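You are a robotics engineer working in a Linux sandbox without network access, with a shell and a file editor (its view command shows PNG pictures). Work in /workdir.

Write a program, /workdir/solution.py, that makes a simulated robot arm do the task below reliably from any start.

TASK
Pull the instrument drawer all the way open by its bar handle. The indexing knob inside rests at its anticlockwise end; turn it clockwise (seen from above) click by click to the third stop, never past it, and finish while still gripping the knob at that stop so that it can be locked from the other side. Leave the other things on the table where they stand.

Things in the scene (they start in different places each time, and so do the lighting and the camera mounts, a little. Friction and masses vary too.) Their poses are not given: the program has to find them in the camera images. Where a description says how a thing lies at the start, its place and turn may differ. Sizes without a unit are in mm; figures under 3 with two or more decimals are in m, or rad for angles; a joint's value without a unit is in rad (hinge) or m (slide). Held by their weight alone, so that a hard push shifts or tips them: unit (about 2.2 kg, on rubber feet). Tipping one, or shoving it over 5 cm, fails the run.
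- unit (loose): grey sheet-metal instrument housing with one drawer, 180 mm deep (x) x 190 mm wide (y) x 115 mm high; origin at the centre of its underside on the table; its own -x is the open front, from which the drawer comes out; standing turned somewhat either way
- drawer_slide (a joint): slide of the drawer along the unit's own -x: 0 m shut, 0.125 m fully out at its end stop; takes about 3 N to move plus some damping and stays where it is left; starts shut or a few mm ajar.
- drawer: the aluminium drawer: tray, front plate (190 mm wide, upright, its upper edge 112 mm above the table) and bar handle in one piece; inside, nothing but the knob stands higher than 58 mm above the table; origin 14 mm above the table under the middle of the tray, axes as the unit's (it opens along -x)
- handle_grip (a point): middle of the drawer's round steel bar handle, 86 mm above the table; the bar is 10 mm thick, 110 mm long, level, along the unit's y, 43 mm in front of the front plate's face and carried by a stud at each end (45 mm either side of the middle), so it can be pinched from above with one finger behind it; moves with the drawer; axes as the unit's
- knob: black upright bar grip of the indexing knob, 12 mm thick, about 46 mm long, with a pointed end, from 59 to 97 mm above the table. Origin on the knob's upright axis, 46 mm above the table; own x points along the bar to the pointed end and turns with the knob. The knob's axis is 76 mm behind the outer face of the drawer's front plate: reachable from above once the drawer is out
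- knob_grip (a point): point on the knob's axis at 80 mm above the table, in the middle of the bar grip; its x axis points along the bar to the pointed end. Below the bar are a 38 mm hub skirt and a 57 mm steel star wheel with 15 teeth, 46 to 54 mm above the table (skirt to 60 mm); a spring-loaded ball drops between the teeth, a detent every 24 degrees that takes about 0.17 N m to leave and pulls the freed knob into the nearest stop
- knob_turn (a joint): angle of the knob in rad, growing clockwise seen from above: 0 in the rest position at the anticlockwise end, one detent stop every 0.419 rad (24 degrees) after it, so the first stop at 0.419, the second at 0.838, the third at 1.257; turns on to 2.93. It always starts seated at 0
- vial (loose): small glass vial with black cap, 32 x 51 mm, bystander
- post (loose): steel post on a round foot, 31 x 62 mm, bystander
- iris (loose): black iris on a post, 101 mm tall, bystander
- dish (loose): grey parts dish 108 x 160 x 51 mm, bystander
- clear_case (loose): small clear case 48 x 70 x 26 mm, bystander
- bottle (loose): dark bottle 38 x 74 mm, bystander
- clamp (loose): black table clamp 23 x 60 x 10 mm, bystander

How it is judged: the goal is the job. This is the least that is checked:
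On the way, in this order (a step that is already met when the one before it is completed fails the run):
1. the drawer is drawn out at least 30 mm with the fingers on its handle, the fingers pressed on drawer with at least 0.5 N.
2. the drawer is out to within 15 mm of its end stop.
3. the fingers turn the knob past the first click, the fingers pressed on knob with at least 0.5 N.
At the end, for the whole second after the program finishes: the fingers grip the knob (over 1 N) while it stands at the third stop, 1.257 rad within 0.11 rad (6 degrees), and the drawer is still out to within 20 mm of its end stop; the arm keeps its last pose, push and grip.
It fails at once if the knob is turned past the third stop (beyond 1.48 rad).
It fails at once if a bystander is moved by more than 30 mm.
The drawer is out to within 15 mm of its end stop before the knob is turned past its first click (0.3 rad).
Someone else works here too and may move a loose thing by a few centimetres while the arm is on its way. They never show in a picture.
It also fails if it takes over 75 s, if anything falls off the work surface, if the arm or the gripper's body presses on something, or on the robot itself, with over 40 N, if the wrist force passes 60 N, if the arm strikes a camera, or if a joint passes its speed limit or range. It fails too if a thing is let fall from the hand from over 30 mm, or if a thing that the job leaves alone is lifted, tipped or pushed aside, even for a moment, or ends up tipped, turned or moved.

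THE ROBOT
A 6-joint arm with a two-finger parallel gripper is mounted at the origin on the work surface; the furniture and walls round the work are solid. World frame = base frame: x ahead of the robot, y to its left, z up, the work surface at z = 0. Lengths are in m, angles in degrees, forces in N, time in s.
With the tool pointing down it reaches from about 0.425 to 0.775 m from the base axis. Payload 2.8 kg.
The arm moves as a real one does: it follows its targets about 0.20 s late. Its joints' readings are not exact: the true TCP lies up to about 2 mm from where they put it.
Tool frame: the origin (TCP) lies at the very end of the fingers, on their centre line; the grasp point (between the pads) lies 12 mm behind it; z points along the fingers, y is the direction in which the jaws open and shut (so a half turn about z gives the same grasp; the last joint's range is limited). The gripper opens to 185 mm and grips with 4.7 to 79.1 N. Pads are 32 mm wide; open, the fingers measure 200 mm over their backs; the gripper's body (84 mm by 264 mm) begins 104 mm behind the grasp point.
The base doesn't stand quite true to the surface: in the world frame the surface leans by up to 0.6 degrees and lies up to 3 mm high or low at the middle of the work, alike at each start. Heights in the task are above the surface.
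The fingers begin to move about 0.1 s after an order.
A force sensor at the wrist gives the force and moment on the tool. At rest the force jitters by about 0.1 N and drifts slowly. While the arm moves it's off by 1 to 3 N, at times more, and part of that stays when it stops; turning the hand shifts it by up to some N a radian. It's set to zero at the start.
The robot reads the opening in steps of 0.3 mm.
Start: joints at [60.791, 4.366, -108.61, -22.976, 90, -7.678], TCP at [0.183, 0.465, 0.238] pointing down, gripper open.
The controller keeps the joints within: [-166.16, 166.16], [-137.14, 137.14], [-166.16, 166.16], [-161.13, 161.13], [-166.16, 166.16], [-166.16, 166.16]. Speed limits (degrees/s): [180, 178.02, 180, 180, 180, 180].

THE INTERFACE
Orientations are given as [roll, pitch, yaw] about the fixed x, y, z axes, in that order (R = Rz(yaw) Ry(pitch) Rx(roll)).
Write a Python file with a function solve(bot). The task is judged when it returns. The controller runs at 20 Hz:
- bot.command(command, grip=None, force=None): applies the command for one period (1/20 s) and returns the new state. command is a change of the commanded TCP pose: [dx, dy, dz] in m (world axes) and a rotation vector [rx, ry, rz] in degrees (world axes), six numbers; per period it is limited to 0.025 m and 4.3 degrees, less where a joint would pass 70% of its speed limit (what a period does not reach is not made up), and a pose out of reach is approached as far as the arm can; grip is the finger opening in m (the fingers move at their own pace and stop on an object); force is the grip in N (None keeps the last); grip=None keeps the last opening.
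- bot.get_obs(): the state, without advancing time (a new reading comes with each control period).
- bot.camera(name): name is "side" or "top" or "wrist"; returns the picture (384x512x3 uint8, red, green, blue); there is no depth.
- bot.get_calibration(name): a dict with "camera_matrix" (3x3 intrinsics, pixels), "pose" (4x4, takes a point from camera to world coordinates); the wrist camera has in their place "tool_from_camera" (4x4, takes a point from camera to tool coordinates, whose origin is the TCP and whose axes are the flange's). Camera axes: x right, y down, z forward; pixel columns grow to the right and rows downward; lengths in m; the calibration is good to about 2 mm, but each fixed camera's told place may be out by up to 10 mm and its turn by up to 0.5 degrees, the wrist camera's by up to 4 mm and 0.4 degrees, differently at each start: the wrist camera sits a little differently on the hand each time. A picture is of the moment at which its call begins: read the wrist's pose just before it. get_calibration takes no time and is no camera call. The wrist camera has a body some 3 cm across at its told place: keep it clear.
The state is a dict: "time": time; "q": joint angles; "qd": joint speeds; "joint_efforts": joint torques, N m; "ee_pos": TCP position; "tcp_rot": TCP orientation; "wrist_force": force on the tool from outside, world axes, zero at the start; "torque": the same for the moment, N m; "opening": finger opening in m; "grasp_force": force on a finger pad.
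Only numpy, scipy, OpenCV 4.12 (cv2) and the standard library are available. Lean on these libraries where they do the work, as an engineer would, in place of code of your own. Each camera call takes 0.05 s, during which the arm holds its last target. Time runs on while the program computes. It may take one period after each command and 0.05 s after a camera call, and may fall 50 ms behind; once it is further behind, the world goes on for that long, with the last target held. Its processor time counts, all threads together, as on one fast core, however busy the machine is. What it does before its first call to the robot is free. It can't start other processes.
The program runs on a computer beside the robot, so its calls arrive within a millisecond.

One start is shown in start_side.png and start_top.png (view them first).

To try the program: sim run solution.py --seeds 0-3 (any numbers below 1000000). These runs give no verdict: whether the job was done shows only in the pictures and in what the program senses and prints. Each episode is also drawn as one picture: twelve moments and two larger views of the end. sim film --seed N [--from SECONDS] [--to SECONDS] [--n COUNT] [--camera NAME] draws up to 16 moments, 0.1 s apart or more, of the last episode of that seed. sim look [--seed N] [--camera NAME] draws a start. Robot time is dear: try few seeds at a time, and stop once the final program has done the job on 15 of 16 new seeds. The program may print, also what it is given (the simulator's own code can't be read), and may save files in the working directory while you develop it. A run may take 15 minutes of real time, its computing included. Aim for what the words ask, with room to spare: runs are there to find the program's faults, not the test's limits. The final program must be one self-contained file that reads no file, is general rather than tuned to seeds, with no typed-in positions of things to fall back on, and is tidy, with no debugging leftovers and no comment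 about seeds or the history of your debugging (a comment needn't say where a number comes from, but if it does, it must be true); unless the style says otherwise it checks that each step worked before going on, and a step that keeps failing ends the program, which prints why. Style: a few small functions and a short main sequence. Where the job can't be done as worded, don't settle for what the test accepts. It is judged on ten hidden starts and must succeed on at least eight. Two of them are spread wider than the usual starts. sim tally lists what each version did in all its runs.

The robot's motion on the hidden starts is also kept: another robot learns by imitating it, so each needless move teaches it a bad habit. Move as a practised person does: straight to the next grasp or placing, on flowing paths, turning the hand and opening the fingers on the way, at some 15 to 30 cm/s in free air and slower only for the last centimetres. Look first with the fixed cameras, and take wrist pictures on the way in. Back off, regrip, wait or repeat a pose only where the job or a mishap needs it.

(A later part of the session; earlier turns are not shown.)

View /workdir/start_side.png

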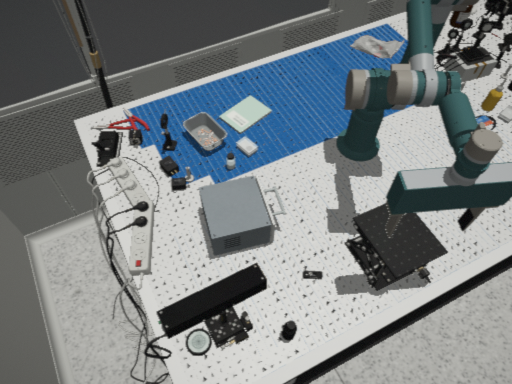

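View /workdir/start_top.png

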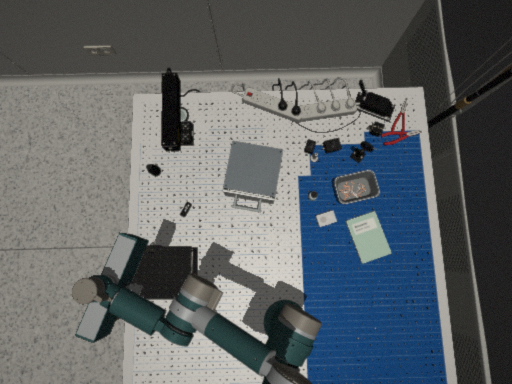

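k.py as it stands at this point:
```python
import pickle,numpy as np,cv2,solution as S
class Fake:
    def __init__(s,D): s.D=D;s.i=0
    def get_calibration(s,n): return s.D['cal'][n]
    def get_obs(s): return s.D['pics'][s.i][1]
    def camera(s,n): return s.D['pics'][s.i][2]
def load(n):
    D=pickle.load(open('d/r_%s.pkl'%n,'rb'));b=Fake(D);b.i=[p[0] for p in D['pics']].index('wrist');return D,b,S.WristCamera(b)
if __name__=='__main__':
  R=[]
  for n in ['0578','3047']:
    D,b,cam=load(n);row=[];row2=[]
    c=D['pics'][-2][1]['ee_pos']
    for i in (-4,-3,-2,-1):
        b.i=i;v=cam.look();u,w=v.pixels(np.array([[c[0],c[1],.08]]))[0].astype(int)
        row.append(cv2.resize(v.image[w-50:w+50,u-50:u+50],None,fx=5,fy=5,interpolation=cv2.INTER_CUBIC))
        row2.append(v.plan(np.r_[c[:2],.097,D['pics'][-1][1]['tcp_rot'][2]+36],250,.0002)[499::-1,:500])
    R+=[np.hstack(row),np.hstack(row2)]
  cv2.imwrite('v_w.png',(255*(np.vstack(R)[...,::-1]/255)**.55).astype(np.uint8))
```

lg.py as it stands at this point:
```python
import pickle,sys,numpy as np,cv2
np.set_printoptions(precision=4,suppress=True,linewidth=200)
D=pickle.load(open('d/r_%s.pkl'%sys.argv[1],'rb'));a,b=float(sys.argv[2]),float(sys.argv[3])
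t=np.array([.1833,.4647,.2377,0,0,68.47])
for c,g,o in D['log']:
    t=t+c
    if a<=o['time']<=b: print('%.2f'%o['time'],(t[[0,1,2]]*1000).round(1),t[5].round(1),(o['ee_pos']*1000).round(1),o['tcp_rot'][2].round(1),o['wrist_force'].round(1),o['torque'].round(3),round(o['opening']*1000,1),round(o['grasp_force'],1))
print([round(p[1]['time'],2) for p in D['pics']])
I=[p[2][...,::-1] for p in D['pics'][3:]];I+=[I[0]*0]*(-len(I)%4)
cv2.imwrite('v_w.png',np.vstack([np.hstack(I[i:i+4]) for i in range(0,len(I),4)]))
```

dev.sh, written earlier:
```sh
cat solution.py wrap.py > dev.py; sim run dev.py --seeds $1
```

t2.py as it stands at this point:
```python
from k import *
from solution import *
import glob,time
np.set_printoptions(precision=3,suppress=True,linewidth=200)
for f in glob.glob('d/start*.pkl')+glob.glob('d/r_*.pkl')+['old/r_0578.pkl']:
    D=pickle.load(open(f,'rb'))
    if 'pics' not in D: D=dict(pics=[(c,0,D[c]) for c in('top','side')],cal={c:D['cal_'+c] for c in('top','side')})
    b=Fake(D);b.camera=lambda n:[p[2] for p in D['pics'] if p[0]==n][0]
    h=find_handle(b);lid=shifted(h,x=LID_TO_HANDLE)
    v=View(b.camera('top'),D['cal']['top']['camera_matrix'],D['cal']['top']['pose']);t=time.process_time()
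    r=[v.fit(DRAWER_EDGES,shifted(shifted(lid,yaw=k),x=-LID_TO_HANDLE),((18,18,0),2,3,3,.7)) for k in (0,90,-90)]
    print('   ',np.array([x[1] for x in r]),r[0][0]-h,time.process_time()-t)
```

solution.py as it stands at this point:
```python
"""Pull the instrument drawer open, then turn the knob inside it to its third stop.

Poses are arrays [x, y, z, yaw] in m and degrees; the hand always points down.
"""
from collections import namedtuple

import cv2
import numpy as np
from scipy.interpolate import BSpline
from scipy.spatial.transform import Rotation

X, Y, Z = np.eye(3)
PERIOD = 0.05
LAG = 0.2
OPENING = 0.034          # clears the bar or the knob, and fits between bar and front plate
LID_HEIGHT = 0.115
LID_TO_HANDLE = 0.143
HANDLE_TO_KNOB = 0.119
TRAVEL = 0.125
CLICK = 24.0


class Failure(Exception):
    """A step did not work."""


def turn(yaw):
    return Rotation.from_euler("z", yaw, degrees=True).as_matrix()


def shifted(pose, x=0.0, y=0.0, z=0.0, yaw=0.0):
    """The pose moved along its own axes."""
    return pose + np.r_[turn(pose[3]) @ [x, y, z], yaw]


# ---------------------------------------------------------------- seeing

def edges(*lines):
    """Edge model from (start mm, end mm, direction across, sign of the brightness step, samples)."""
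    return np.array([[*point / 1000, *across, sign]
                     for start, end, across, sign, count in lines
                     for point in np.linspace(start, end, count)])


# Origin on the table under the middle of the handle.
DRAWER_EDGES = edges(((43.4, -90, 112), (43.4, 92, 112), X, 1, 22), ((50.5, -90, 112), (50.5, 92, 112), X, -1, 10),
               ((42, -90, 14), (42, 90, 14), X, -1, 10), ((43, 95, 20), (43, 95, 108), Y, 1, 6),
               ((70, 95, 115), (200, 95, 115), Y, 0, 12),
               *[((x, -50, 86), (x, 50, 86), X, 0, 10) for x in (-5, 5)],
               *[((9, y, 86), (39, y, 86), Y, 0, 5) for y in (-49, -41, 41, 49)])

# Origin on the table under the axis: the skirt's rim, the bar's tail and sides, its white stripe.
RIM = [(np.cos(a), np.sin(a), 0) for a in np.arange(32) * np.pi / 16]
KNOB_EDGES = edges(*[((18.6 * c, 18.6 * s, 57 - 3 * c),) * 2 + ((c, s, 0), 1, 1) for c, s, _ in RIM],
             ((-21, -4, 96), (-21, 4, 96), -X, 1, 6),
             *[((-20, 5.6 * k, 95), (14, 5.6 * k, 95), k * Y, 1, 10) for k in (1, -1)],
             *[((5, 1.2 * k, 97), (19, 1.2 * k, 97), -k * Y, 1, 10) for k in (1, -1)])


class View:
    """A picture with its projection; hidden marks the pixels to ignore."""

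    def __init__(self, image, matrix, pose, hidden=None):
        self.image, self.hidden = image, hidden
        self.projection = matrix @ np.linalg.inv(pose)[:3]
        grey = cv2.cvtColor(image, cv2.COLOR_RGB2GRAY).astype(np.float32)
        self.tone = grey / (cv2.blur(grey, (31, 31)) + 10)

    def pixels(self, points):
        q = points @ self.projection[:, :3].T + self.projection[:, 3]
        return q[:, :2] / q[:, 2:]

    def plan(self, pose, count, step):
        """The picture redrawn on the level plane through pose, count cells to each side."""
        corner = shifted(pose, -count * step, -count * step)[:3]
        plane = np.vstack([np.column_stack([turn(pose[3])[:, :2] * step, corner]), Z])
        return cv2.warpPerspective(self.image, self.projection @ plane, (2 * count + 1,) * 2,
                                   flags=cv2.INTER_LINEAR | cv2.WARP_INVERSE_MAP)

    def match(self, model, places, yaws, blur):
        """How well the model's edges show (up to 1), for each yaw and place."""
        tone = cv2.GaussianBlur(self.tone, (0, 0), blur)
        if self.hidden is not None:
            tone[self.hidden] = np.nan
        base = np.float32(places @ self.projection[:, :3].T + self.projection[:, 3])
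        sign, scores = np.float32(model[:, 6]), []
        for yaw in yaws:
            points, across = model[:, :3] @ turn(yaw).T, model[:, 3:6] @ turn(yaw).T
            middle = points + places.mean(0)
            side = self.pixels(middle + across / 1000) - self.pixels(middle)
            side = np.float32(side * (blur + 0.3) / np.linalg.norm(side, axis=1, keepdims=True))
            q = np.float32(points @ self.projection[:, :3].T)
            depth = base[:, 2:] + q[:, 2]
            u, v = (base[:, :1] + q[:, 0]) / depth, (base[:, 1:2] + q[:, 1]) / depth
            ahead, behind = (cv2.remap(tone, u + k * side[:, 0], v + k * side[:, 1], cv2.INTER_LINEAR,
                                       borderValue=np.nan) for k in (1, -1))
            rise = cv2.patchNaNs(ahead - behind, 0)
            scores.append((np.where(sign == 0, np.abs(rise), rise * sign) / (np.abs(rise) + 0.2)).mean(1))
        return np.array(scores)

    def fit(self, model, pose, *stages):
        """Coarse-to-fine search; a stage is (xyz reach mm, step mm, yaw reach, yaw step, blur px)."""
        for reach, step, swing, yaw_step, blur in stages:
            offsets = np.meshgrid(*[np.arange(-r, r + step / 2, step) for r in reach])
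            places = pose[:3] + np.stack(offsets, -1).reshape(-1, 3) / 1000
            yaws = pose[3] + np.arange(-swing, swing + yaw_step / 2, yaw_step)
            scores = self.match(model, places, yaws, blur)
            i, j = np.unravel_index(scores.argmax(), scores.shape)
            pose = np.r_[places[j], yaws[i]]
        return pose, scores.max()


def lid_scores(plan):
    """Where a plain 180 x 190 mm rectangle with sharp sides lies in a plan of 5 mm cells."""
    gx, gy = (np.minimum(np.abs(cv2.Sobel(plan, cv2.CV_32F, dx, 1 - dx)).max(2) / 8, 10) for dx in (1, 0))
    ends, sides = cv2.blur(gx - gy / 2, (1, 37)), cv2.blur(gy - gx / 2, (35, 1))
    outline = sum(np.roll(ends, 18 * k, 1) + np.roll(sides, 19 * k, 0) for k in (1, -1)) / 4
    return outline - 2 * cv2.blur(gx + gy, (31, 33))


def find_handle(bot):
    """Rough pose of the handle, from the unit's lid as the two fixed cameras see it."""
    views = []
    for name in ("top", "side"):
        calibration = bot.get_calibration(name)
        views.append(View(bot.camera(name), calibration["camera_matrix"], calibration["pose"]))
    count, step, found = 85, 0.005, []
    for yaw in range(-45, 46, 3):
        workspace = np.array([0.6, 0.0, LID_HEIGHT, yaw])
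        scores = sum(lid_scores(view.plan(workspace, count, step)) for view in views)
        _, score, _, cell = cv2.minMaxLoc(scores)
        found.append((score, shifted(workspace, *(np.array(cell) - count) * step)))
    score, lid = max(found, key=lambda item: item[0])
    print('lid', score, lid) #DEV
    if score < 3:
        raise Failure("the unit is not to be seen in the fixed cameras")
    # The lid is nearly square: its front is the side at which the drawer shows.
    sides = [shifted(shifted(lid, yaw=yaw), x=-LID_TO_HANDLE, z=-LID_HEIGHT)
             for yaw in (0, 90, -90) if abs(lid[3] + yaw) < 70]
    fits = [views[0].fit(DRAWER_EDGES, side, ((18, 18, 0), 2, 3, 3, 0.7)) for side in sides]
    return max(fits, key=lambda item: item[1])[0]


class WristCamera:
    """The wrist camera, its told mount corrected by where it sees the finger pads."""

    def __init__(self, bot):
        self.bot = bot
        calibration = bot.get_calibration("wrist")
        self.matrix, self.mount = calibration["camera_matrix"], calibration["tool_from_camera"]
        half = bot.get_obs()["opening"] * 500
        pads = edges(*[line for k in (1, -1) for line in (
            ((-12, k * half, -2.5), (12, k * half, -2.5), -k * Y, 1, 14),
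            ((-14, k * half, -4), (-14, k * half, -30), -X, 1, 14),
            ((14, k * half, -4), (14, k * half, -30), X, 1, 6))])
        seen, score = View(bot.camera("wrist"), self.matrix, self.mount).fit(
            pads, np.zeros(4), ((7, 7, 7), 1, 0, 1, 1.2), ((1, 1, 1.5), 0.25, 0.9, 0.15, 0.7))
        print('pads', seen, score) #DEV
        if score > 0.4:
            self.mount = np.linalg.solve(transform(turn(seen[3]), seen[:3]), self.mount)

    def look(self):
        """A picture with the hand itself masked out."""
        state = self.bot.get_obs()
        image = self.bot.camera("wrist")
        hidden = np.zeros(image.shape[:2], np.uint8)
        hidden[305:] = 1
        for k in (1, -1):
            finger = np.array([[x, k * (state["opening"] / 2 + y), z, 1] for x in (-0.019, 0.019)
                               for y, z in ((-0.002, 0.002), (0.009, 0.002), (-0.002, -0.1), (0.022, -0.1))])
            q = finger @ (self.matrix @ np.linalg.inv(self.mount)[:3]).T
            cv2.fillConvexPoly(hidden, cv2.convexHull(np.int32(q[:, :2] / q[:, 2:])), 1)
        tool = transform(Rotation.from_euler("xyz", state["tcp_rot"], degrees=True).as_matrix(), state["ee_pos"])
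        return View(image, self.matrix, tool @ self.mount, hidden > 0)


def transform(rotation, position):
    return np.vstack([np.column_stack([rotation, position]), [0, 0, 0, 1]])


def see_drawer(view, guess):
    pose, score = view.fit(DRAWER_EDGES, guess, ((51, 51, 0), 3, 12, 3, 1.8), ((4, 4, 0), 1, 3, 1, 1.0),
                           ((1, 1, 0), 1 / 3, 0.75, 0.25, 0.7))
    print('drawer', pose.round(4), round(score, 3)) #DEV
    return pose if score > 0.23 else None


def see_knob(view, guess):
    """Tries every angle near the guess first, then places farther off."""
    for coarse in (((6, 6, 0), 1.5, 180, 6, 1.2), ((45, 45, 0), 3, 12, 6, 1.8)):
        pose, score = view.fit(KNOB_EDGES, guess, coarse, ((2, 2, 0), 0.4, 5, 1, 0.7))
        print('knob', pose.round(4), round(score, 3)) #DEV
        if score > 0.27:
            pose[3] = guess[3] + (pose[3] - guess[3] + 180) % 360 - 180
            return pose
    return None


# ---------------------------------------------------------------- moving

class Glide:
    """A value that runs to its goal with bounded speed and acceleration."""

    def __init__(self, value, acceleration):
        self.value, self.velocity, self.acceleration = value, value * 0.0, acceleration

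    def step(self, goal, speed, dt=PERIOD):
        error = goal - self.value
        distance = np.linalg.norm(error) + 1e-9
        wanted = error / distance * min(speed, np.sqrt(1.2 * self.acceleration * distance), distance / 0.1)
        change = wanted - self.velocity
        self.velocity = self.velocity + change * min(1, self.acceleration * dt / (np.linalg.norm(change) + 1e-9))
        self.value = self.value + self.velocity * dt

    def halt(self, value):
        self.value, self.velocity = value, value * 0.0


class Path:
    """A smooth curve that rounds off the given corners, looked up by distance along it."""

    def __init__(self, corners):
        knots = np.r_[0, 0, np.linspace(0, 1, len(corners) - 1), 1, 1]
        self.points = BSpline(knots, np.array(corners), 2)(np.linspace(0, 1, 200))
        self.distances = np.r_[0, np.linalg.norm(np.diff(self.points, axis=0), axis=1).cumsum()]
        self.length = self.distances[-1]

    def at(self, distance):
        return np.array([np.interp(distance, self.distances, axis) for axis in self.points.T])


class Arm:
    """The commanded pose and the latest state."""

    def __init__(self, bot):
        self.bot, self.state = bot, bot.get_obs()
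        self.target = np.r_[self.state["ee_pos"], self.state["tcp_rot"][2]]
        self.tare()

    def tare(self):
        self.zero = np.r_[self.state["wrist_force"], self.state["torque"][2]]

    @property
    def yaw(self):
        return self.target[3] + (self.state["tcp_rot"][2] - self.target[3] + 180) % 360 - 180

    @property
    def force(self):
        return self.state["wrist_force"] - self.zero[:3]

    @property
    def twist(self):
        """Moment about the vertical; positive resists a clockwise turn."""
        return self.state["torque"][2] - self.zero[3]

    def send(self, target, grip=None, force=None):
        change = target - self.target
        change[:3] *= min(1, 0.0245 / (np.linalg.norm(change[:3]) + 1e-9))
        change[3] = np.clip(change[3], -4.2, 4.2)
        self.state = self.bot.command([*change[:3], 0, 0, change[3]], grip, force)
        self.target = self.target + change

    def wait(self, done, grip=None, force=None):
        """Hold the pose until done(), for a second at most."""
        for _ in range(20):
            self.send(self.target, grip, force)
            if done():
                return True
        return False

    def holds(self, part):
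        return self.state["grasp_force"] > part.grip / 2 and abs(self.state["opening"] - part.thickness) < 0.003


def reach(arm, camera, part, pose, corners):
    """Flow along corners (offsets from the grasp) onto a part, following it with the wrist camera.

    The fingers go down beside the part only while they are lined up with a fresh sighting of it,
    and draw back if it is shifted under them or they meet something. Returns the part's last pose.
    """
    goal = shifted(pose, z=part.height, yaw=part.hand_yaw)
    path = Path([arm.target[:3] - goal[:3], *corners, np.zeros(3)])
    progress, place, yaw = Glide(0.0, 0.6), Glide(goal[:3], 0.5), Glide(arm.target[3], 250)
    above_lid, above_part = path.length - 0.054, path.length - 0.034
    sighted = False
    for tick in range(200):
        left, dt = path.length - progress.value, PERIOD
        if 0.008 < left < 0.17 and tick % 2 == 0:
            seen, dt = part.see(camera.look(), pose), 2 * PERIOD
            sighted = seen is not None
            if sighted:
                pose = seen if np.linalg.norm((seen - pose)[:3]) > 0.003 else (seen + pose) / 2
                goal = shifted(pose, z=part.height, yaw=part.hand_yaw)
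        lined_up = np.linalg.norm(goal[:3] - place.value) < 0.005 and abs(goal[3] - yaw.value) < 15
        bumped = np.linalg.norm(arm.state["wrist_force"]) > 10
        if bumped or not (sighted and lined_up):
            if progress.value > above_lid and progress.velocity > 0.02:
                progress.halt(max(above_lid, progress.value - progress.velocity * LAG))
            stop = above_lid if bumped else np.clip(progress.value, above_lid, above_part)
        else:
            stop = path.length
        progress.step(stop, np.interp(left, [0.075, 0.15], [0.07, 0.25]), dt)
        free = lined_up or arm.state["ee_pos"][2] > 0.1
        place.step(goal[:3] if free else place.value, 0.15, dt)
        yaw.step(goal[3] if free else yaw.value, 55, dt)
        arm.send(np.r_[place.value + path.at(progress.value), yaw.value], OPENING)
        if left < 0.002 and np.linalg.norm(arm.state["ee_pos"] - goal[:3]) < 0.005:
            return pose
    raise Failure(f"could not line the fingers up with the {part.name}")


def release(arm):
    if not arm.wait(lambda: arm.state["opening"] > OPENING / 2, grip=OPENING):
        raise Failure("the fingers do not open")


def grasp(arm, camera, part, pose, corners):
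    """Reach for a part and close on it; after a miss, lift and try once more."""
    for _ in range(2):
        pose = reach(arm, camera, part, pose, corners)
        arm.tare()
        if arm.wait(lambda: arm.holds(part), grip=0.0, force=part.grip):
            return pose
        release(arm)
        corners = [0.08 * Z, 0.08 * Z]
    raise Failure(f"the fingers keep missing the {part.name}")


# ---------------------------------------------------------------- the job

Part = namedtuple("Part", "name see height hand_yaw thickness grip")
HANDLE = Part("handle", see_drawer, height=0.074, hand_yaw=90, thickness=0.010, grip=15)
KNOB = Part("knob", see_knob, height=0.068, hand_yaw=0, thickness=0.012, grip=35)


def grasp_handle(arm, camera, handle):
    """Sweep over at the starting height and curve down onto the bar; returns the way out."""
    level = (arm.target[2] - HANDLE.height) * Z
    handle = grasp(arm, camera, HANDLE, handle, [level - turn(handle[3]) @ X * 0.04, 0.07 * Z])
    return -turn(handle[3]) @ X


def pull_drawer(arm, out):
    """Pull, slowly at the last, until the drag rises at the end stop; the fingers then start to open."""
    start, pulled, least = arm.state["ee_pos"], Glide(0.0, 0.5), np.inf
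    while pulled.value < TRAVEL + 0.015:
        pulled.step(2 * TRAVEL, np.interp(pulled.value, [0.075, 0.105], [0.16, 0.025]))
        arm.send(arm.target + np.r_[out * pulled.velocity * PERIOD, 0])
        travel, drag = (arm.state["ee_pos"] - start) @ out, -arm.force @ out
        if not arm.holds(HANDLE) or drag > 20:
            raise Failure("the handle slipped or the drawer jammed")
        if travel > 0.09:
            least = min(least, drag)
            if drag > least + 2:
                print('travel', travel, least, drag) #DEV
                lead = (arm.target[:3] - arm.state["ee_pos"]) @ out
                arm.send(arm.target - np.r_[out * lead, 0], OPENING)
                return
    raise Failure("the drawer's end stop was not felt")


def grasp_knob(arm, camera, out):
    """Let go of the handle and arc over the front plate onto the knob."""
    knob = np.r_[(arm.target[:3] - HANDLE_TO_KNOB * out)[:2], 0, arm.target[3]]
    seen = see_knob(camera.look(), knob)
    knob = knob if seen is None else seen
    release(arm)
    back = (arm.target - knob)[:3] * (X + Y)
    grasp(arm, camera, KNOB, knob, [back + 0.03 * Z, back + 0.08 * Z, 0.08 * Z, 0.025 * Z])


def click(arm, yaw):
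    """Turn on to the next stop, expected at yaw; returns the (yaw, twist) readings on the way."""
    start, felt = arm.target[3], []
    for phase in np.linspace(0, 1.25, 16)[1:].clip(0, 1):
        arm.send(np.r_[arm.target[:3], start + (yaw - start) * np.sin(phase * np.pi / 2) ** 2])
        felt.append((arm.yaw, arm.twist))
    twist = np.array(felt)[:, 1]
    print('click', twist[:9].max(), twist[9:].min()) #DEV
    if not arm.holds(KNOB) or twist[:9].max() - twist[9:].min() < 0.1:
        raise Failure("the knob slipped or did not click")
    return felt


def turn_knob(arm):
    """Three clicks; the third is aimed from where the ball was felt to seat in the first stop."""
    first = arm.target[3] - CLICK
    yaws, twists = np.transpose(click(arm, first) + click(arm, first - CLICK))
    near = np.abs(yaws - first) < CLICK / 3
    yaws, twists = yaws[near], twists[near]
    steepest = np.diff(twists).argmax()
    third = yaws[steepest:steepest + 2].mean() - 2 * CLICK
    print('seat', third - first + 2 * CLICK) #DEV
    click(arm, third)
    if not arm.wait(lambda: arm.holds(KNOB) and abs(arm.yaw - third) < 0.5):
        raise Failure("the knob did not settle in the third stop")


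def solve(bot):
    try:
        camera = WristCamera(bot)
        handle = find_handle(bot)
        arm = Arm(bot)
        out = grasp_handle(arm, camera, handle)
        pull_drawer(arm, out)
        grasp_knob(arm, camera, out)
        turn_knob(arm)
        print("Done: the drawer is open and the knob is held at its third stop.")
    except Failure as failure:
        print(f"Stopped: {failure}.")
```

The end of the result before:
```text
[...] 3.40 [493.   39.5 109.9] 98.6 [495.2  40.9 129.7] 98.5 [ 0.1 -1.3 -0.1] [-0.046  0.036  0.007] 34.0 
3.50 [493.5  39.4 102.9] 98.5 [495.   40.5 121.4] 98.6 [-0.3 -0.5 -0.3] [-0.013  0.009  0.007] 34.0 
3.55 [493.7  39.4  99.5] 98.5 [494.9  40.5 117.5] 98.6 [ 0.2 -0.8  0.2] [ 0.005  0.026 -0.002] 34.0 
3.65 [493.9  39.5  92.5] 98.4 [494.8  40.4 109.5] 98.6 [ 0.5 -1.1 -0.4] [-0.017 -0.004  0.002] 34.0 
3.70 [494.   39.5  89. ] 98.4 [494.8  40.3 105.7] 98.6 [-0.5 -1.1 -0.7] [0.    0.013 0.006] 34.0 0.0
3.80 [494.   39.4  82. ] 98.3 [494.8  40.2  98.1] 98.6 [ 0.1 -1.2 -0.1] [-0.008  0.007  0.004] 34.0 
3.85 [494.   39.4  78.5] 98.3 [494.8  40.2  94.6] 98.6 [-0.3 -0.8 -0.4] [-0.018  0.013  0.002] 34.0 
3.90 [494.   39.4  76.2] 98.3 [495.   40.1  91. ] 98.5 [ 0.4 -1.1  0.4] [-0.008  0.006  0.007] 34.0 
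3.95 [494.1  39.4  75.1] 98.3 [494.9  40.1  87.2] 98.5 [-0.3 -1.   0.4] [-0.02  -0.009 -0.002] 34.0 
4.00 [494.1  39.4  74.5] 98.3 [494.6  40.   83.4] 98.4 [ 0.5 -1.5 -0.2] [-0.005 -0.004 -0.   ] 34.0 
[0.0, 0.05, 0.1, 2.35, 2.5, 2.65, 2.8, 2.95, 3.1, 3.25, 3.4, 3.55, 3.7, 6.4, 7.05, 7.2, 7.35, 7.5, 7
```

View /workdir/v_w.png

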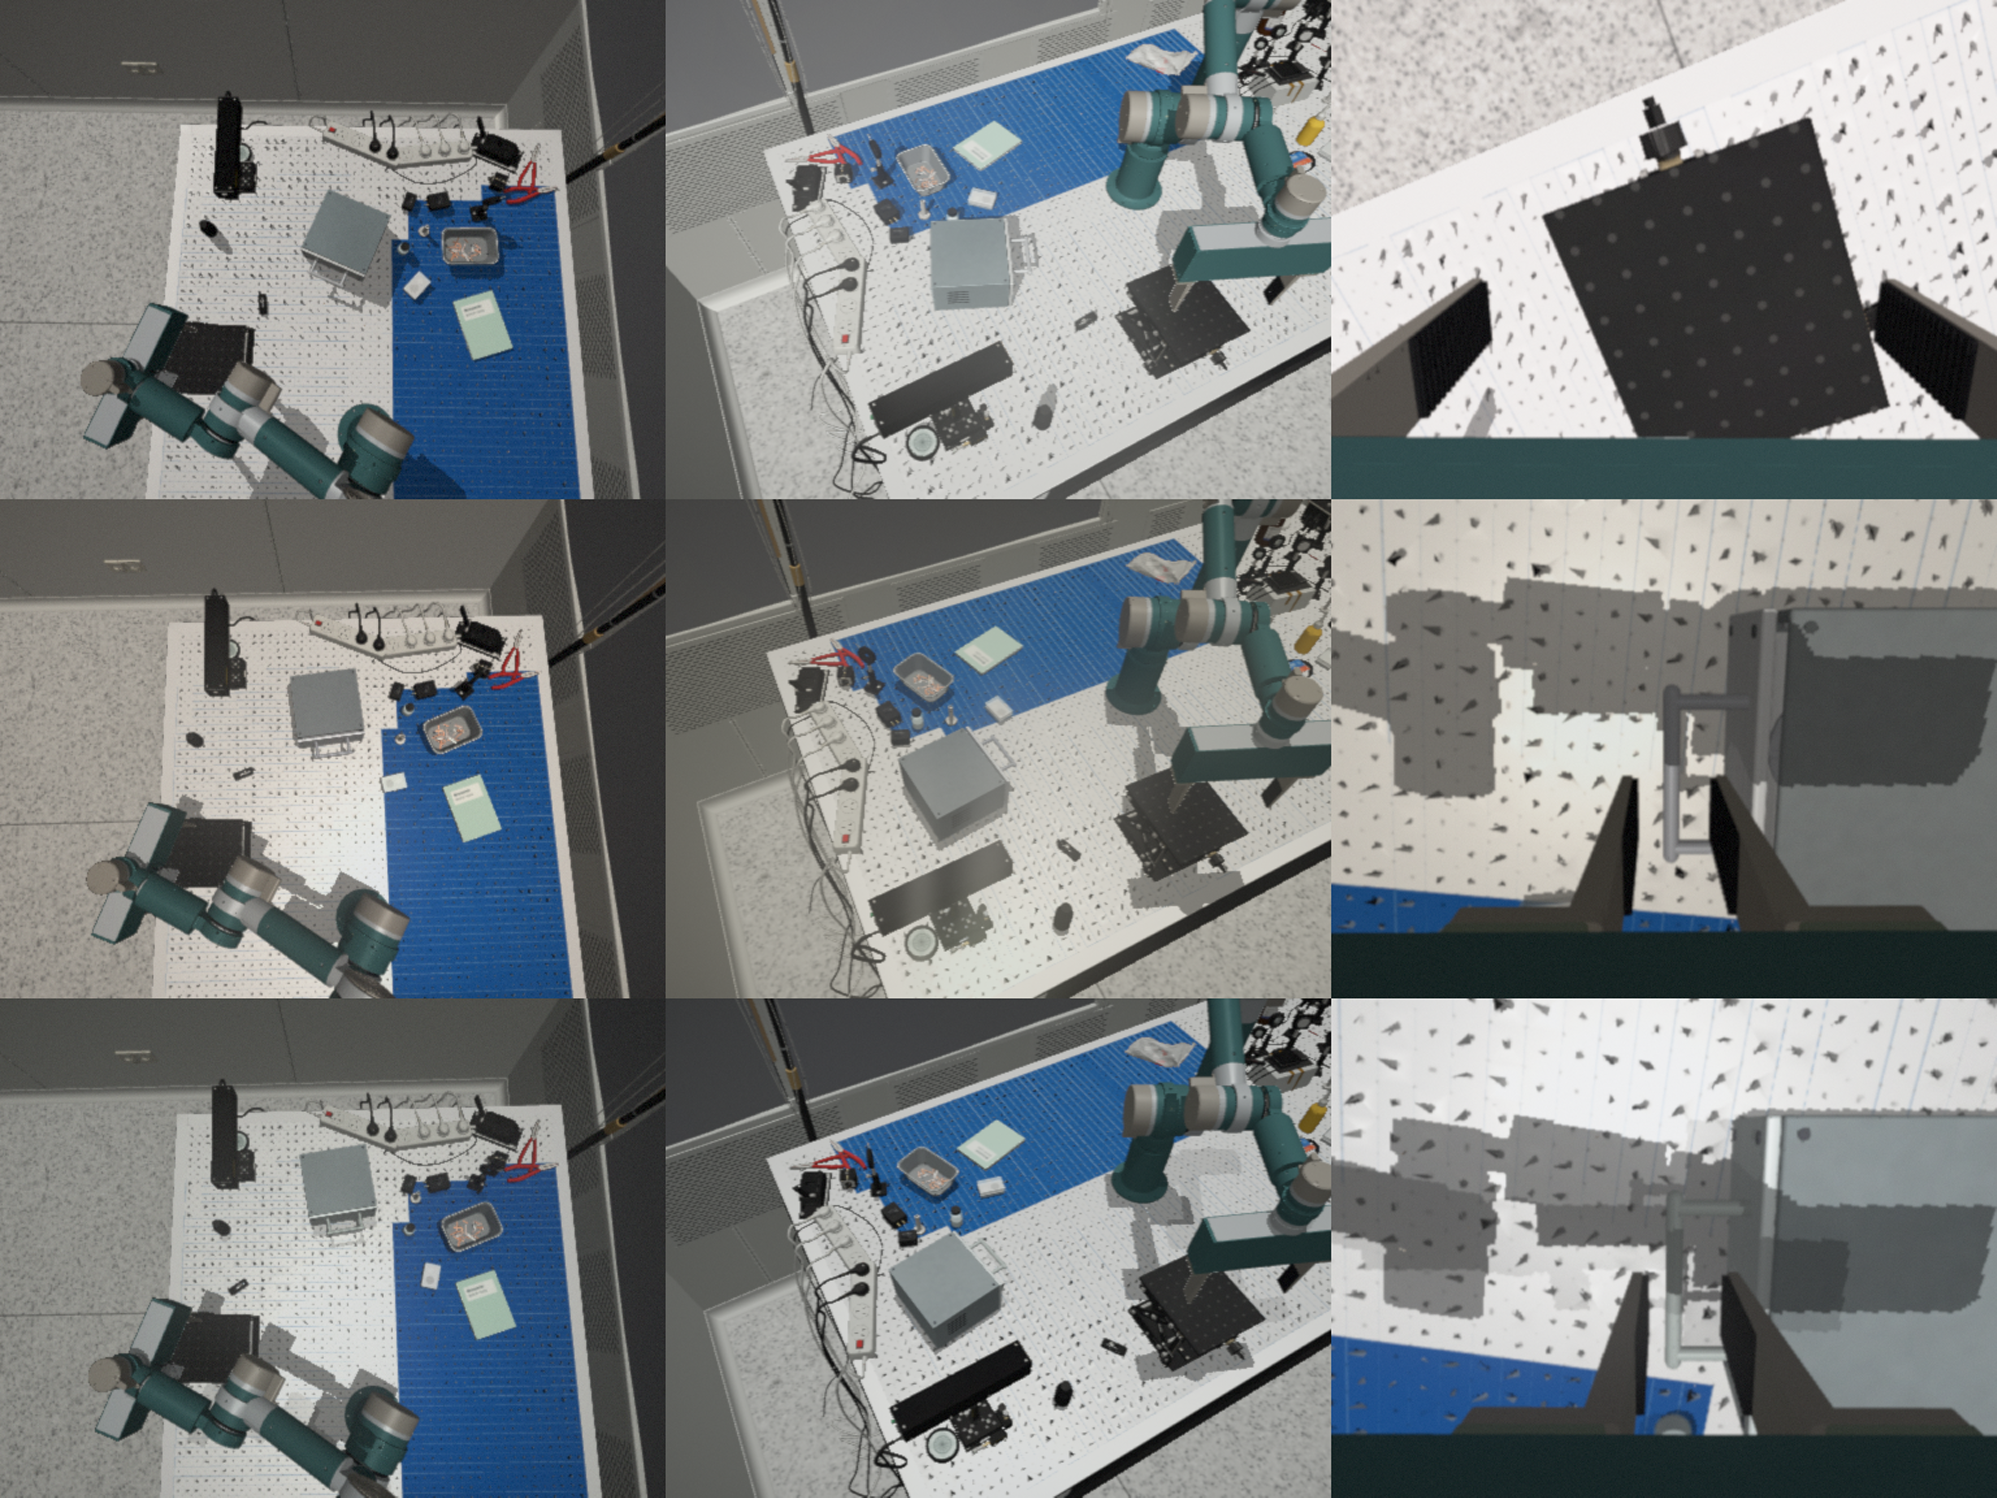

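```bash
cd /workdir; cat > t3.py <<'E'
from k import *
from solution import *
import glob,time
np.set_printoptions(precision=3,suppress=True,linewidth=200)
def ls(plan):
    plan=cv2.GaussianBlur(plan,(0,0),.7)
    return lid_scores(plan)
for f in glob.glob('d/start*.pkl')+glob.glob('d/r_*.pkl')+['old/r_0578.pkl']:
    D=pickle.load(open(f,'rb'))
    if 'pics' not in D: D=dict(pics=[(c,0,D[c]) for c in('top','side')],cal={c:D['cal_'+c] for c in('top','side')})
    V=[View([p[2] for p in D['pics'] if p[0]==n][0],D['cal'][n]['camera_matrix'],D['cal'][n]['pose']) for n in ('top','side')]
    out=''
    for v in V:
        F=[]
        for yaw in range(-45,46,3):
            w=np.array([.6,0,.115,yaw]);S=lid_scores(v.plan(w,85,.005));_,m,_,c=cv2.minMaxLoc(S);F.append((m,shifted(w,*(np.array(c)-85)*.005)))
        F.sort(key=lambda t:-t[0]);alt=[x for x in F if np.linalg.norm((x[1]-F[0][1])[:2])>.04]
        out+='%.1f %s alt %.1f %s | '%(F[0][0],F[0][1],*(alt[0] if alt else (0,0)))
    print(f[-9:],out)
    if '1731' in f: cv2.imwrite('v_w.png',cv2.resize(np.hstack([v.plan(np.array([.6,0,.115,-24]),85,.005) for v in V])[...,::-1],None,fx=4,fy=4))
E
python3 t3.py
cat > t4.py <<'E'
from k import *
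from solution import *
import glob,io,contextlib
np.set_printoptions(precision=2,suppress=True,linewidth=200)
V=[]
with contextlib.redirect_stdout(io.StringIO()):
  for f in glob.glob('d/r_*.pkl')+glob.glob('old/r_*.pkl'):
    D=pickle.load(open(f,'rb'));b=Fake(D);b.i=0
    if len(D['pics'])<5: continue
    cam=WristCamera(b)
    o=[l[2] for l in D['log'] if l[2]['grasp_force']>5][0];g=np.r_[o['ee_pos'][:2],0,o['tcp_rot'][2]-90];L=[]
    for i,p in enumerate(D['pics']):
        if i>2 and p[1]['time']<o['time']:
            b.i=i;v=cam.look();L.append((v,see_drawer(v,g),p[1]['time']))
    up={'3047':3.2,'6703':3.4 if 'old' in f else 3.3,'1759':2.6}.get(f[-8:-4],99)
    for v,q,t in L:
        same=[x for x in L if (x[2]<up)==(t<up) and x[1] is not None]
        if '1759' in f and t<up: continue
        V.append((v,same[-1][1]))
print(len(V))
side=edges(((70,95,6),(200,95,6),Y,1,10));right=edges(((100,-95,115),(200,-95,115),Y,0,5));tip=edges(((-2,55,86),(2,55,86),Y,0,2))
face=edges(((43,95,20),(43,95,108),Y,1,6))
def tone(v,k):
    g=cv2.cvtColor(v.image,cv2.COLOR_RGB2GRAY).astype(np.float32);m=cv2.blur(g,(31,31));sd=np.sqrt(np.maximum(cv2.blur(g*g,(31,31))-m*m,0))
    v.tone=[g/(m+10),2*g/(m+10),(g-0)/(2*sd+20)*0+g/(m*.0+60),g/(m+10)][k]
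for name,M in [('base',DRAWER_EDGES),('side',np.vstack([DRAWER_EDGES,side])),('side+face',np.vstack([DRAWER_EDGES,side,face])),('all',np.vstack([DRAWER_EDGES,side,face,right,tip]))]:
  for k in (0,1,2):
    E=[];S=[];Fs=[]
    for v,q in V:
        tone(v,k);p,s=v.fit(M,q+[.02,-.017,0,2],((51,51,0),3,12,3,1.8),((4,4,0),1,3,1,1.),((1,1,0),1/3,.75,.25,.7))
        E.append(np.linalg.norm((p-q)[:2])*1000);S.append(s)
        Fs.append(v.fit(M,shifted(q,x=-.1),((30,51,0),3,12,3,1.8),((4,4,0),1,3,1,1.),((1,1,0),1/3,.75,.25,.7))[1])
    E=np.array(E);S=np.array(S);print(name,k,'bad',E[E>4].round(),S[E>4],'good min/med',np.percentile(S[E<=4],[0,10,50]),'empty',np.percentile(Fs,[50,100]))
E
python3 t4.py
```

View /workdir/v_w.png

```text
0_987.pkl 5.0 [ 0.672  0.118  0.115 18.   ] alt 1.8 [ 1.051  0.354  0.115 -9.   ] | 6.7 [ 0.663  0.131  0.115 18.   ] alt 2.3 [ 1.005 -0.165  0.115  0.   ] | 
4_875.pkl 4.8 [  0.65    0.057   0.115 -30.   ] alt 1.2 [ 1.022 -0.383  0.115  6.   ] | 6.0 [  0.663   0.058   0.115 -27.   ] alt 2.3 [ 1.01  -0.18   0.115  0.   ] | 
0_867.pkl 5.2 [ 0.696  0.2    0.115 -3.   ] alt 1.6 [ 1.041 -0.371  0.115  6.   ] | 6.1 [ 0.701  0.21   0.115 -3.   ] alt 1.7 [ 1.122 -0.14   0.115 24.   ] | 
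t0_16.pkl 4.2 [0.656 0.095 0.115 9.   ] alt 1.5 [ 1.037  0.361  0.115 -9.   ] | 6.8 [ 0.664  0.085  0.115 12.   ] alt 2.4 [ 0.995 -0.185  0.115  0.   ] | 
t4_33.pkl 5.2 [  0.636   0.051   0.115 -21.   ] alt 1.4 [ 1.027 -0.377  0.115  6.   ] | 5.3 [  0.647   0.052   0.115 -21.   ] alt 2.8 [ 1.015 -0.18   0.115  0.   ] | 
0_911.pkl 5.0 [ 0.688  0.146  0.115 21.   ] alt 1.9 [ 1.043  0.336  0.115 -6.   ] | 6.9 [ 0.694  0.159  0.115 21.   ] alt 2.4 [ 1.016 -0.192  0.115 -3.   ] | 
_0342.pkl 5.4 [  0.684   0.178   0.115 -18.   ] alt 1.5 [ 1.031 -0.367  0.115  6.   ] | 6.4 [  0.688   0.173   0.115 -15.   ] alt 3.0 [ 1.01  -0.19   0.115  0.   ] | 
_4719.pkl 4.9 [0.6   0.096 0.115 6.   ] alt 1.8 [ 1.044  0.345  0.115 -9.   ] | 6.8 [0.599 0.1   0.115 6.   ] alt 1.7 [  0.572  -0.573   0.115 -45.   ] | 
_3047.pkl 4.8 [0.658 0.133 0.115 3.   ] alt 0.5 [  1.045   0.34    0.115 -12.   ] | 6.6 [0.653 0.128 0.115 3.   ] alt 1.2 [ 1.116 -0.172  0.115 21.   ] | 
_1731.pkl 5.0 [  0.531   0.058   0.115 -21.   ] alt 0.9 [  0.918  -0.502   0.115 -12.   ] | 5.8 [  0.558   0.059   0.115 -21.   ] alt 2.4 [  0.596  -0.59    0.115 -45.   ] | 
_1759.pkl 4.9 [0.661 0.092 0.115 6.   ] alt 1.8 [ 1.054  0.343  0.115 -9.   ] | 6.4 [0.642 0.088 0.115 9.   ] alt 2.2 [ 1.001 -0.191  0.115 -3.   ] | 
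_6703.pkl 4.6 [ 0.642  0.091  0.115 12.   ] alt 1.3 [ 1.035 -0.378  0.115  3.   ] | 6.6 [ 0.629  0.103  0.115 12.   ] alt 2.7 [ 1.02  -0.17   0.115  0.   ] | 
_0578.pkl 5.0 [0.598 0.141 0.115 9.   ] alt 1.9 [ 1.046  0.355  0.115 -9.   ] | 6.4 [0.598 0.141 0.115 9.   ] alt 2.6 [ 1.01  -0.18   0.115  0.   ] | 
91
base 0 bad [13.  7. 16.  9.] [0.2  0.3  0.32 0.32] good min/med [0.2  0.28 0.33] empty [0.12 0.2 ]
base 1 bad [16.  8.  8.  8.  5. 33.  7. 30.  6. 16.  9.] [0.28 0.33 0.34 0.33 0.32 0.24 0.38 0.21 0.34 0.41 0.41] good min/med [0.35 0.38 0.43] empty [0.18 0.28]
base 2 bad [16. 20.  8. 33.  7. 28. 16.] [0.28 0.31 0.36 0.26 0.39 0.22 0.43] good min/med [0.37 0.39 0.44] empty [0.18 0.3 ]
side 0 bad [12. 18.  8.  8.  7. 16.] [0.32 0.25 0.27 0.24 0.31 0.28] good min/med [0.21 0.25 0.3 ] empty [0.12 0.21]
side 1 bad [10.  9. 18.  8.  8.  7.  9. 16.] [0.41 0.37 0.34 0.37 0.34 0.39 0.32 0.35] good min/med [0.29 0.33 0.38] empty [0.17 0.3 ]
side 2 bad [11. 16. 18.  8.  8.  7. 16.] [0.44 0.3  0.35 0.4  0.38 0.4  0.39] good min/med [0.27 0.35 0.41] empty [0.18 0.33]
side+face 0 bad [11.  8.  8.  6.  7. 16.] [0.32 0.26 0.24 0.2  0.31 0.3 ] good min/med [0.22 0.26 0.31] empty [0.12 0.22]
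side+face 1 bad [10. 15.  7.  8.  8.  8.  7.  7. 16.  6.] [0.42 0.3  0.31 0.36 0.34 0.25 0.4  0.36 0.37 0.39] good min/med [0.28 0.34 0.4 ] empty [0.17 0.32]
side+face 2 bad [11. 15.  8.  8.  6.  8. 16.] [0.45 0.3  0.41 0.39 0.42 0.35 0.41] good min/med [0.26 0.37 0.42] empty [0.19 0.35]
all 0 bad [11.  8.  8.  5.  6.  7. 16.] [0.31 0.25 0.23 0.22 0.19 0.29 0.29] good min/med [0.2  0.25 0.3 ] empty [0.11 0.22]
all 1 bad [12. 10. 15.  7.  8.  8.  9.  7.  7. 16.  5.] [0.5  0.4  0.29 0.29 0.34 0.33 0.24 0.37 0.35 0.36 0.37] good min/med [0.26 0.33 0.38] empty [0.17 0.3 ]
all 2 bad [11. 15.  8.  8.  6.  8.  8. 16.] [0.43 0.29 0.39 0.37 0.25 0.39 0.35 0.4 ] good min/med [0.25 0.36 0.41] empty [0.18 0.34]
```

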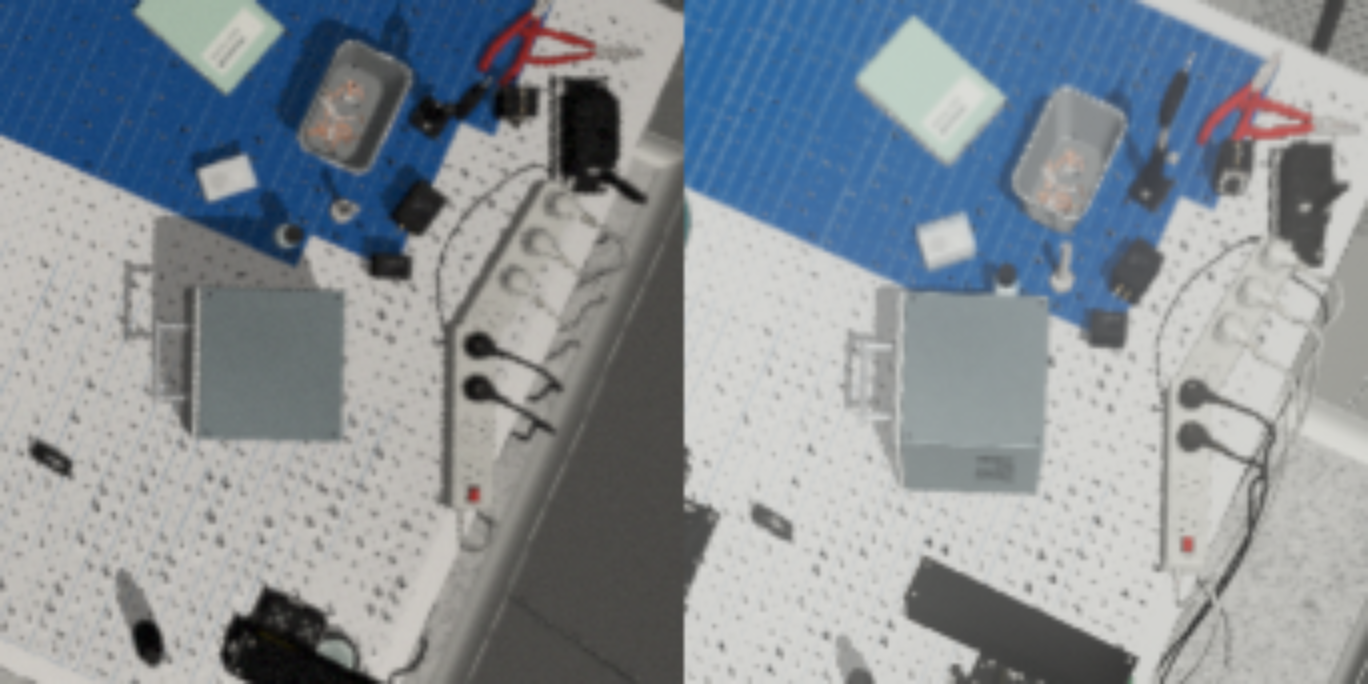

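```bash
cd /workdir; python3 - <<'E'
s=open('solution.py').read()
def rep(a,b):
    global s
    assert a in s,a
    s=s.replace(a,b)
rep('''    """Where a plain 180 x 190 mm rectangle with sharp sides lies in a plan of 5 mm cells."""''','''    """Where a plain 180 x 190 mm rectangle with sharp sides lies in a plan of 5 mm cells.

    The peaks are widened, since two cameras may disagree by a few centimetres.
    """''')
rep('''    return outline - 2 * cv2.blur(gx + gy, (31, 33))
''','''    scores = outline - 2 * cv2.blur(gx + gy, (31, 33))
    return cv2.GaussianBlur(cv2.dilate(scores, np.ones((9, 9))), (0, 0), 1.5)
''')
rep("    if score < 3:","    if score < 5:")
rep('''    fits = [views[0].fit(DRAWER_EDGES, side, ((18, 18, 0), 2, 3, 3, 0.7)) for side in sides]
    return max(fits, key=lambda item: item[1])[0]
''','''    return max(sides, key=lambda side: views[0].fit(DRAWER_EDGES, side, ((24, 24, 0), 2, 3, 3, 0.7))[1])
''')
rep("count, step, found = 85,","count, step, found = 75,")
rep("[0.6, 0.0, LID_HEIGHT, yaw]","[0.6, 0.0, LID_HEIGHT, yaw]")
rep("score > 0.23 else","score > 0.18 else")
rep("left < 0.17 and","left < 0.14 and")
rep('np.linalg.norm(arm.state["wrist_force"]) > 10','arm.force[2] > 7')
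a=s.index("def see_knob");b=s.index("# ---------------------------------------------------------------- moving")
s=s[:a]+'''def see_knob(view, guess):
    """Tries every angle near the guess; failing that, looks farther off for the round skirt first."""
    near = ((6, 6, 0), 1.5, 180, 6, 1.2), ((2, 2, 0), 0.4, 5, 1, 0.7)
    pose, score = view.fit(KNOB_EDGES, guess, *near)
    if score < 0.27:
        pose, score = view.fit(KNOB_EDGES, guess, ((45, 45, 0), 3, 0, 1, 1.8), *near)
    print('knob', pose.round(4), round(score, 3)) #DEV
    pose[3] = nearest_turn(pose[3], guess[3])
    return pose if score >= 0.27 else None


'''+s[b:]
rep('''self.target[3] + (self.state["tcp_rot"][2] - self.target[3] + 180) % 360 - 180''','''nearest_turn(self.state["tcp_rot"][2], self.target[3])''')
t='''def transform(rotation, position):
    return np.vstack([np.column_stack([rotation, position]), [0, 0, 0, 1]])


'''
rep(t,'')
rep("def shifted(",t+'''def nearest_turn(yaw, reference):
    return reference + (yaw - reference + 180) % 360 - 180


def shifted(''')
rep("count, step, found = 75,","count, step, found = 80,")
open('solution.py','w').write(s)
E
cat > t2.py <<'E'
from k import *
from solution import *
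import glob,time
np.set_printoptions(precision=3,suppress=True,linewidth=200)
for f in glob.glob('d/start*.pkl')+glob.glob('d/r_*.pkl')+['old/r_0578.pkl']:
    D=pickle.load(open(f,'rb'))
    if 'pics' not in D: D=dict(pics=[(c,0,D[c]) for c in('top','side')],cal={c:D['cal_'+c] for c in('top','side')})
    b=Fake(D);b.camera=lambda n:[p[2] for p in D['pics'] if p[0]==n][0]
    print('   ',f[-9:],find_handle(b))
E
python3 t2.py
cat > inj.py <<'E'

_real=see_drawer
def _fake(view,guess):
    p=_real(view,guess)
    if p is not None and not any(o['wrist_force'][2]>7 for _,_,o in _B[0].log): p=shifted(p,x=.026)
    return p
HANDLE=HANDLE._replace(see=_fake);_B=[]
_i=_Log.__init__
def _n(s,b): _i(s,b);_B.append(s)
_Log.__init__=_n
E
sh dev.sh 11 | grep -v '^    knob'; cat solution.py wrap.py inj.py > dev.py; sim run dev.py --seeds 12 | grep -v '^    knob'; python3 lg.py 0342 2.8 5 | cut -c1-100
```

```text
lid 11.66154670715332 [ 0.664  0.126  0.115 18.   ]
    0_987.pkl [ 0.528  0.082  0.    18.   ]
lid 10.576844215393066 [  0.655   0.055   0.115 -30.   ]
    4_875.pkl [  0.531   0.126   0.    -30.   ]
lid 11.321993827819824 [ 0.701  0.205  0.115 -3.   ]
    0_867.pkl [ 0.558  0.212  0.    -3.   ]
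lid 10.83724308013916 [0.662 0.091 0.115 9.   ]
    t0_16.pkl [0.52  0.068 0.    9.   ]
lid 10.536026954650879 [  0.64    0.049   0.115 -21.   ]
    t4_33.pkl [  0.507   0.1     0.    -21.   ]
lid 11.92348575592041 [ 0.691  0.153  0.115 21.   ]
    0_911.pkl [ 0.558  0.102  0.    21.   ]
lid 11.782052993774414 [  0.687   0.171   0.115 -18.   ]
    _0342.pkl [  0.551   0.216   0.    -18.   ]
lid 11.740348815917969 [0.599 0.1   0.115 6.   ]
    _4719.pkl [0.457 0.086 0.    6.   ]
lid 11.41508674621582 [0.653 0.133 0.115 3.   ]
    _3047.pkl [0.51  0.125 0.    3.   ]
lid 10.51618766784668 [  0.543   0.06    0.115 -21.   ]
    _1731.pkl [  0.409   0.111   0.    -21.   ]
lid 11.007392883300781 [0.652 0.089 0.115 9.   ]
    _1759.pkl [0.51  0.067 0.    9.   ]
lid 11.09548568725586 [ 0.636  0.095  0.115 12.   ]
    _6703.pkl [ 0.496  0.065  0.    12.   ]
lid 11.414319038391113 [0.598 0.141 0.115 9.   ]
    _0578.pkl [0.457 0.119 0.    9.   ]
seed 11: ran (12.56 s, 0.06 s of it while the program computed)
  peaks (forces smoothed over 0.04 s; joint_speed as a share of its limit): {'wrist_N': 13.35, 'joint_speed': 0.43}
  printed:
    pads [-0.0033  0.0013  0.0018  0.3   ] 0.6240746
    lid 10.51618766784668 [  0.5425   0.0596   0.115  -21.    ]
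    drawer [  0.418    0.1158   0.     -22.    ] 0.375
    drawer [  0.418    0.1171   0.     -23.    ] 0.349
    drawer [  0.416    0.1181   0.     -23.25  ] 0.395
    drawer [  0.4157   0.118    0.     -22.875 ] 0.378
    drawer [  0.415    0.1176   0.     -22.875 ] 0.391
    drawer [  0.415    0.1173   0.     -22.625 ] 0.369
    drawer [  0.415    0.1175   0.     -22.75  ] 0.375
    drawer [  0.4149   0.1178   0.     -22.75  ] 0.364
    drawer [  0.415    0.1176   0.     -22.75  ] 0.354
    travel 0.12569270579676686 2.7198287293552323 8.99524394834794
    click 0.19055271584037328 -0.11321689361760856
    click 0.21767985394004163 -0.10081945677246372
    seat 1.6142527120509556
    click 0.2142986622487359 -0.10159387187152029
    Done: the drawer is open and the knob is held at its third stop.
    d/r_1731.pkl
seed 11 drawn, picture: /workdir/pics/film_22_11.png
1 run
seed 12: stopped at 3.38 s: the force at the wrist passed 60 N (3.38 s, 0.1 s of it while the program computed)
  peaks (forces smoothed over 0.04 s; joint_speed as a share of its limit): {'wrist_N': 61.6, 'joint_speed': 0.16}
  printed:
    pads [ 0.0015 -0.0013 -0.0025  0.    ] 0.64905596
    lid 11.782052993774414 [  0.6872   0.1714   0.115  -18.    ]
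    drawer [  0.5506   0.2106   0.     -17.5   ] 0.416
    drawer [  0.5504   0.2101   0.     -17.5   ] 0.341
    drawer [  0.5503   0.2106   0.     -17.75  ] 0.358
    drawer [  0.5502   0.2106   0.     -17.625 ] 0.362
    drawer [  0.5497   0.211    0.     -17.875 ] 0.358
    drawer [  0.5497   0.2105   0.     -17.75  ] 0.352
    drawer [  0.55     0.2104   0.     -17.5   ] 0.348
    drawer [  0.55     0.2103   0.     -17.625 ] 0.332
seed 12 drawn, picture: /workdir/pics/film_23_12.png
1 run
2.80 [547.1 211.7 128.1] 72.3 [546.3 213.8 147.1] 72.6 [-0.4 -0.1 -0.7] [-0.011  0.013 -0.007] 34.0 
2.90 [547.9 211.5 121.2] 72.3 [547.  213.2 138.3] 72.5 [-0.1 -0.3 -0.3] [-0.008  0.004 -0.003] 34.0 
2.95 [548.3 211.4 117.7] 72.3 [547.2 212.9 134.4] 72.5 [-0.6  0.  -0.6] [0.001 0.015 0.005] 34.0 0.0
3.05 [548.8 210.8 110.8] 72.4 [548.  212.4 126.7] 72.4 [ 0.   0.3 -0.5] [-0.001 -0.005 -0.002] 34.0 
3.10 [549.  210.7 107.3] 72.4 [548.2 212.2 123.1] 72.4 [-0.2 -0.2 -0.3] [0.009 0.005 0.   ] 34.0 0.0
3.20 [549.5 210.4 100.3] 72.5 [548.9 211.7 115.7] 72.3 [-0.  -0.5 -0.2] [-0.013 -0.012  0.004] 34.0 
3.25 [549.7 210.4  96.8] 72.5 [549.  211.4 112.2] 72.3 [-0.1 -0.1 -0.1] [-0.003  0.01   0.008] 34.0 
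3.35 [550.  210.4  89.8] 72.4 [549.5 211.1 105. ] 72.4 [ 0.1  0.1 -0. ] [0.003 0.003 0.007] 34.0 0.0
3.40 [550.1 210.4  86.3] 72.4 [549.6 210.9 101.6] 72.4 [-0.  -0.   0.2] [-0.016  0.001 -0.014] 34.0 
3.50 [550.2 210.4  79.3] 72.4 [550.1 210.9  94.4] 72.4 [-0.7 -0.   0.1] [-0.004 -0.016  0.009] 34.0 
3.55 [550.2 210.4  76.7] 72.4 [550.1 210.9  91. ] 72.4 [-0.6  0.4  0.1] [-0.006 -0.005  0.002] 34.0 
3.60 [550.2 210.3  75.3] 72.4 [550.4 210.9  87.6] 72.4 [-0.1  0.1  0.1] [ 0.    -0.017  0.006] 34.0 
3.65 [550.2 210.3  74.7] 72.4 [550.3 210.8  84. ] 72.4 [ 0.  -0.1  0.5] [-0.005 -0.009  0.009] 34.0 
3.70 [550.2 210.3  74.3] 72.4 [550.1 210.7  80.7] 72.4 [ 0.2 -0.2 -0. ] [-0.007 -0.001  0.007] 34.0 
3.75 [550.2 210.3  74.2] 72.4 [549.9 210.7  78.3] 72.4 [-0.4  0.1 -0.6] [-0.014 -0.     0.007] 34.0 
3.80 [550.2 210.3  74.2] 72.4 [549.9 210.7  76.8] 72.4 [-0.4 -0.  -0.4] [-0.002 -0.02   0.   ] 34.0 
3.85 [550.2 210.3  74.2] 72.4 [550.1 210.7  76. ] 72.4 [-0.3  0.2 -0.4] [-0.012  0.004 -0.003] 34.0 
3.90 [550.2 210.3  74.2] 72.4 [550.2 210.7  75.7] 72.4 [-0.3  0.1 -0.1] [-0.008 -0.011  0.008] 30.0 
3.95 [550.2 210.3  74.2] 72.4 [550.4 210.8  75.6] 72.4 [-0.2  0.2  0.1] [-0.005 -0.014  0.008] 22.5 
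4.00 [550.2 210.3  74.2] 72.4 [550.5 210.8  75.6] 72.4 [-0.3  0.2  0.2] [-0.01  -0.01  -0.002] 13.7 
4.05 [550.2 210.3  74.2] 72.4 [550.5 210.9  75.5] 72.4 [-2.9  0.3  2.3] [0.182 0.563 0.182] 9.7 15.0
4.10 [549.  210.7  74.2] 72.4 [550.6 210.9  75.5] 72.4 [-2.7  0.4  2.7] [0.057 0.591 0.195] 9.7 15.0
4.15 [546.6 211.5  74.2] 72.4 [550.5 210.9  75.5] 72.4 [-2.2  0.5  2.6] [0.09  0.468 0.189] 9.7 15.0
4.20 [543.1 212.6  74.2] 72.4 [550.5 210.8  75.5] 72.4 [0.7 1.3 3.4] [ 0.269 -0.203  0.19 ] 9.7 15.0
4.25 [538.3 214.1  74.2] 72.4 [550.4 210.8  75.4] 72.4 [4.5 3.2 6.8] [ 0.653 -1.049  0.189] 9.7 15.0
4.30 [532.3 216.   74.2] 72.4 [549.6 211.   75.4] 72.4 [6.8 6.1 7.5] [ 1.419 -1.513  0.21 ] 9.7 15.0
4.35 [525.2 218.3  74.2] 72.4 [547.3 211.7  75.4] 72.3 [6.9 6.2 7. ] [ 1.405 -1.547  0.226] 9.7 15.0
4.40 [517.6 220.7  74.2] 72.4 [543.7 212.8  75.4] 72.3 [7.  5.8 7.3] [ 1.392 -1.573  0.236] 9.7 15.0
4.45 [509.9 223.1  74.2] 72.4 [538.8 214.3  75.4] 72.3 [6.9 5.3 8.2] [ 1.25  -1.528  0.24 ] 9.7 15.0
4.50 [502.3 225.6  74.2] 72.4 [532.9 216.2  75.4] 72.3 [6.1 4.1 8.2] [ 1.065 -1.482  0.242] 9.7 15.0
4.55 [494.7 228.   74.2] 72.4 [526.3 218.2  75.4] 72.3 [6.  3.7 8.5] [ 0.903 -1.394  0.246] 9.7 15.0
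4.60 [487.1 230.4  74.2] 72.4 [519.2 220.4  75.3] 72.3 [5.7 3.8 7.2] [ 0.91  -1.398  0.236] 9.7 15.0
4.65 [479.4 232.8  74.2] 72.4 [511.8 222.7  75.1] 72.3 [5.5 4.  5.7] [ 0.956 -1.391  0.238] 9.7 15.0
4.70 [471.8 235.3  74.2] 72.4 [504.2 225.   74.9] 72.3 [6.  3.9 5. ] [ 0.954 -1.376  0.244] 9.7 15.0
4.75 [465.4 237.3  74.2] 72.4 [496.5 227.4  74.7] 72.3 [5.4 4.  3.6] [ 0.935 -1.363  0.234] 9.7 15.0
4.80 [460.1 239.   74.2] 72.4 [488.8 229.8  74.5] 72.3 [5.1 4.2 2.8] [ 0.964 -1.326  0.237] 9.7 15.0
4.85 [456.1 240.2  74.2] 72.4 [481.4 232.   74.2] 72.3 [4.7 3.5 3.1] [ 0.807 -1.197  0.233] 9.7 15.0
4.90 [453.2 241.2  74.2] 72.4 [474.5 234.   74. ] 72.3 [4.  3.8 2.1] [ 0.783 -1.118  0.241] 9.7 15.0
4.95 [451.3 241.8  74.2] 72.4 [468.6 235.7  73.8] 72.3 [3.8 4.3 1.9] [ 0.768 -1.065  0.244] 9.7 15.0
5.00 [449.9 242.2  74.2] 72.4 [463.6 237.2  73.7] 72.3 [3.9 3.2 1.7] [ 0.755 -1.005  0.245] 9.7 15.0
[0.0, 0.05, 0.1, 2.05, 2.2, 2.35, 2.5, 2.65, 2.8, 2.95, 3.1, 3.25, 3.4, 6.05, 6.7, 6.85, 7.0, 7.15,
```

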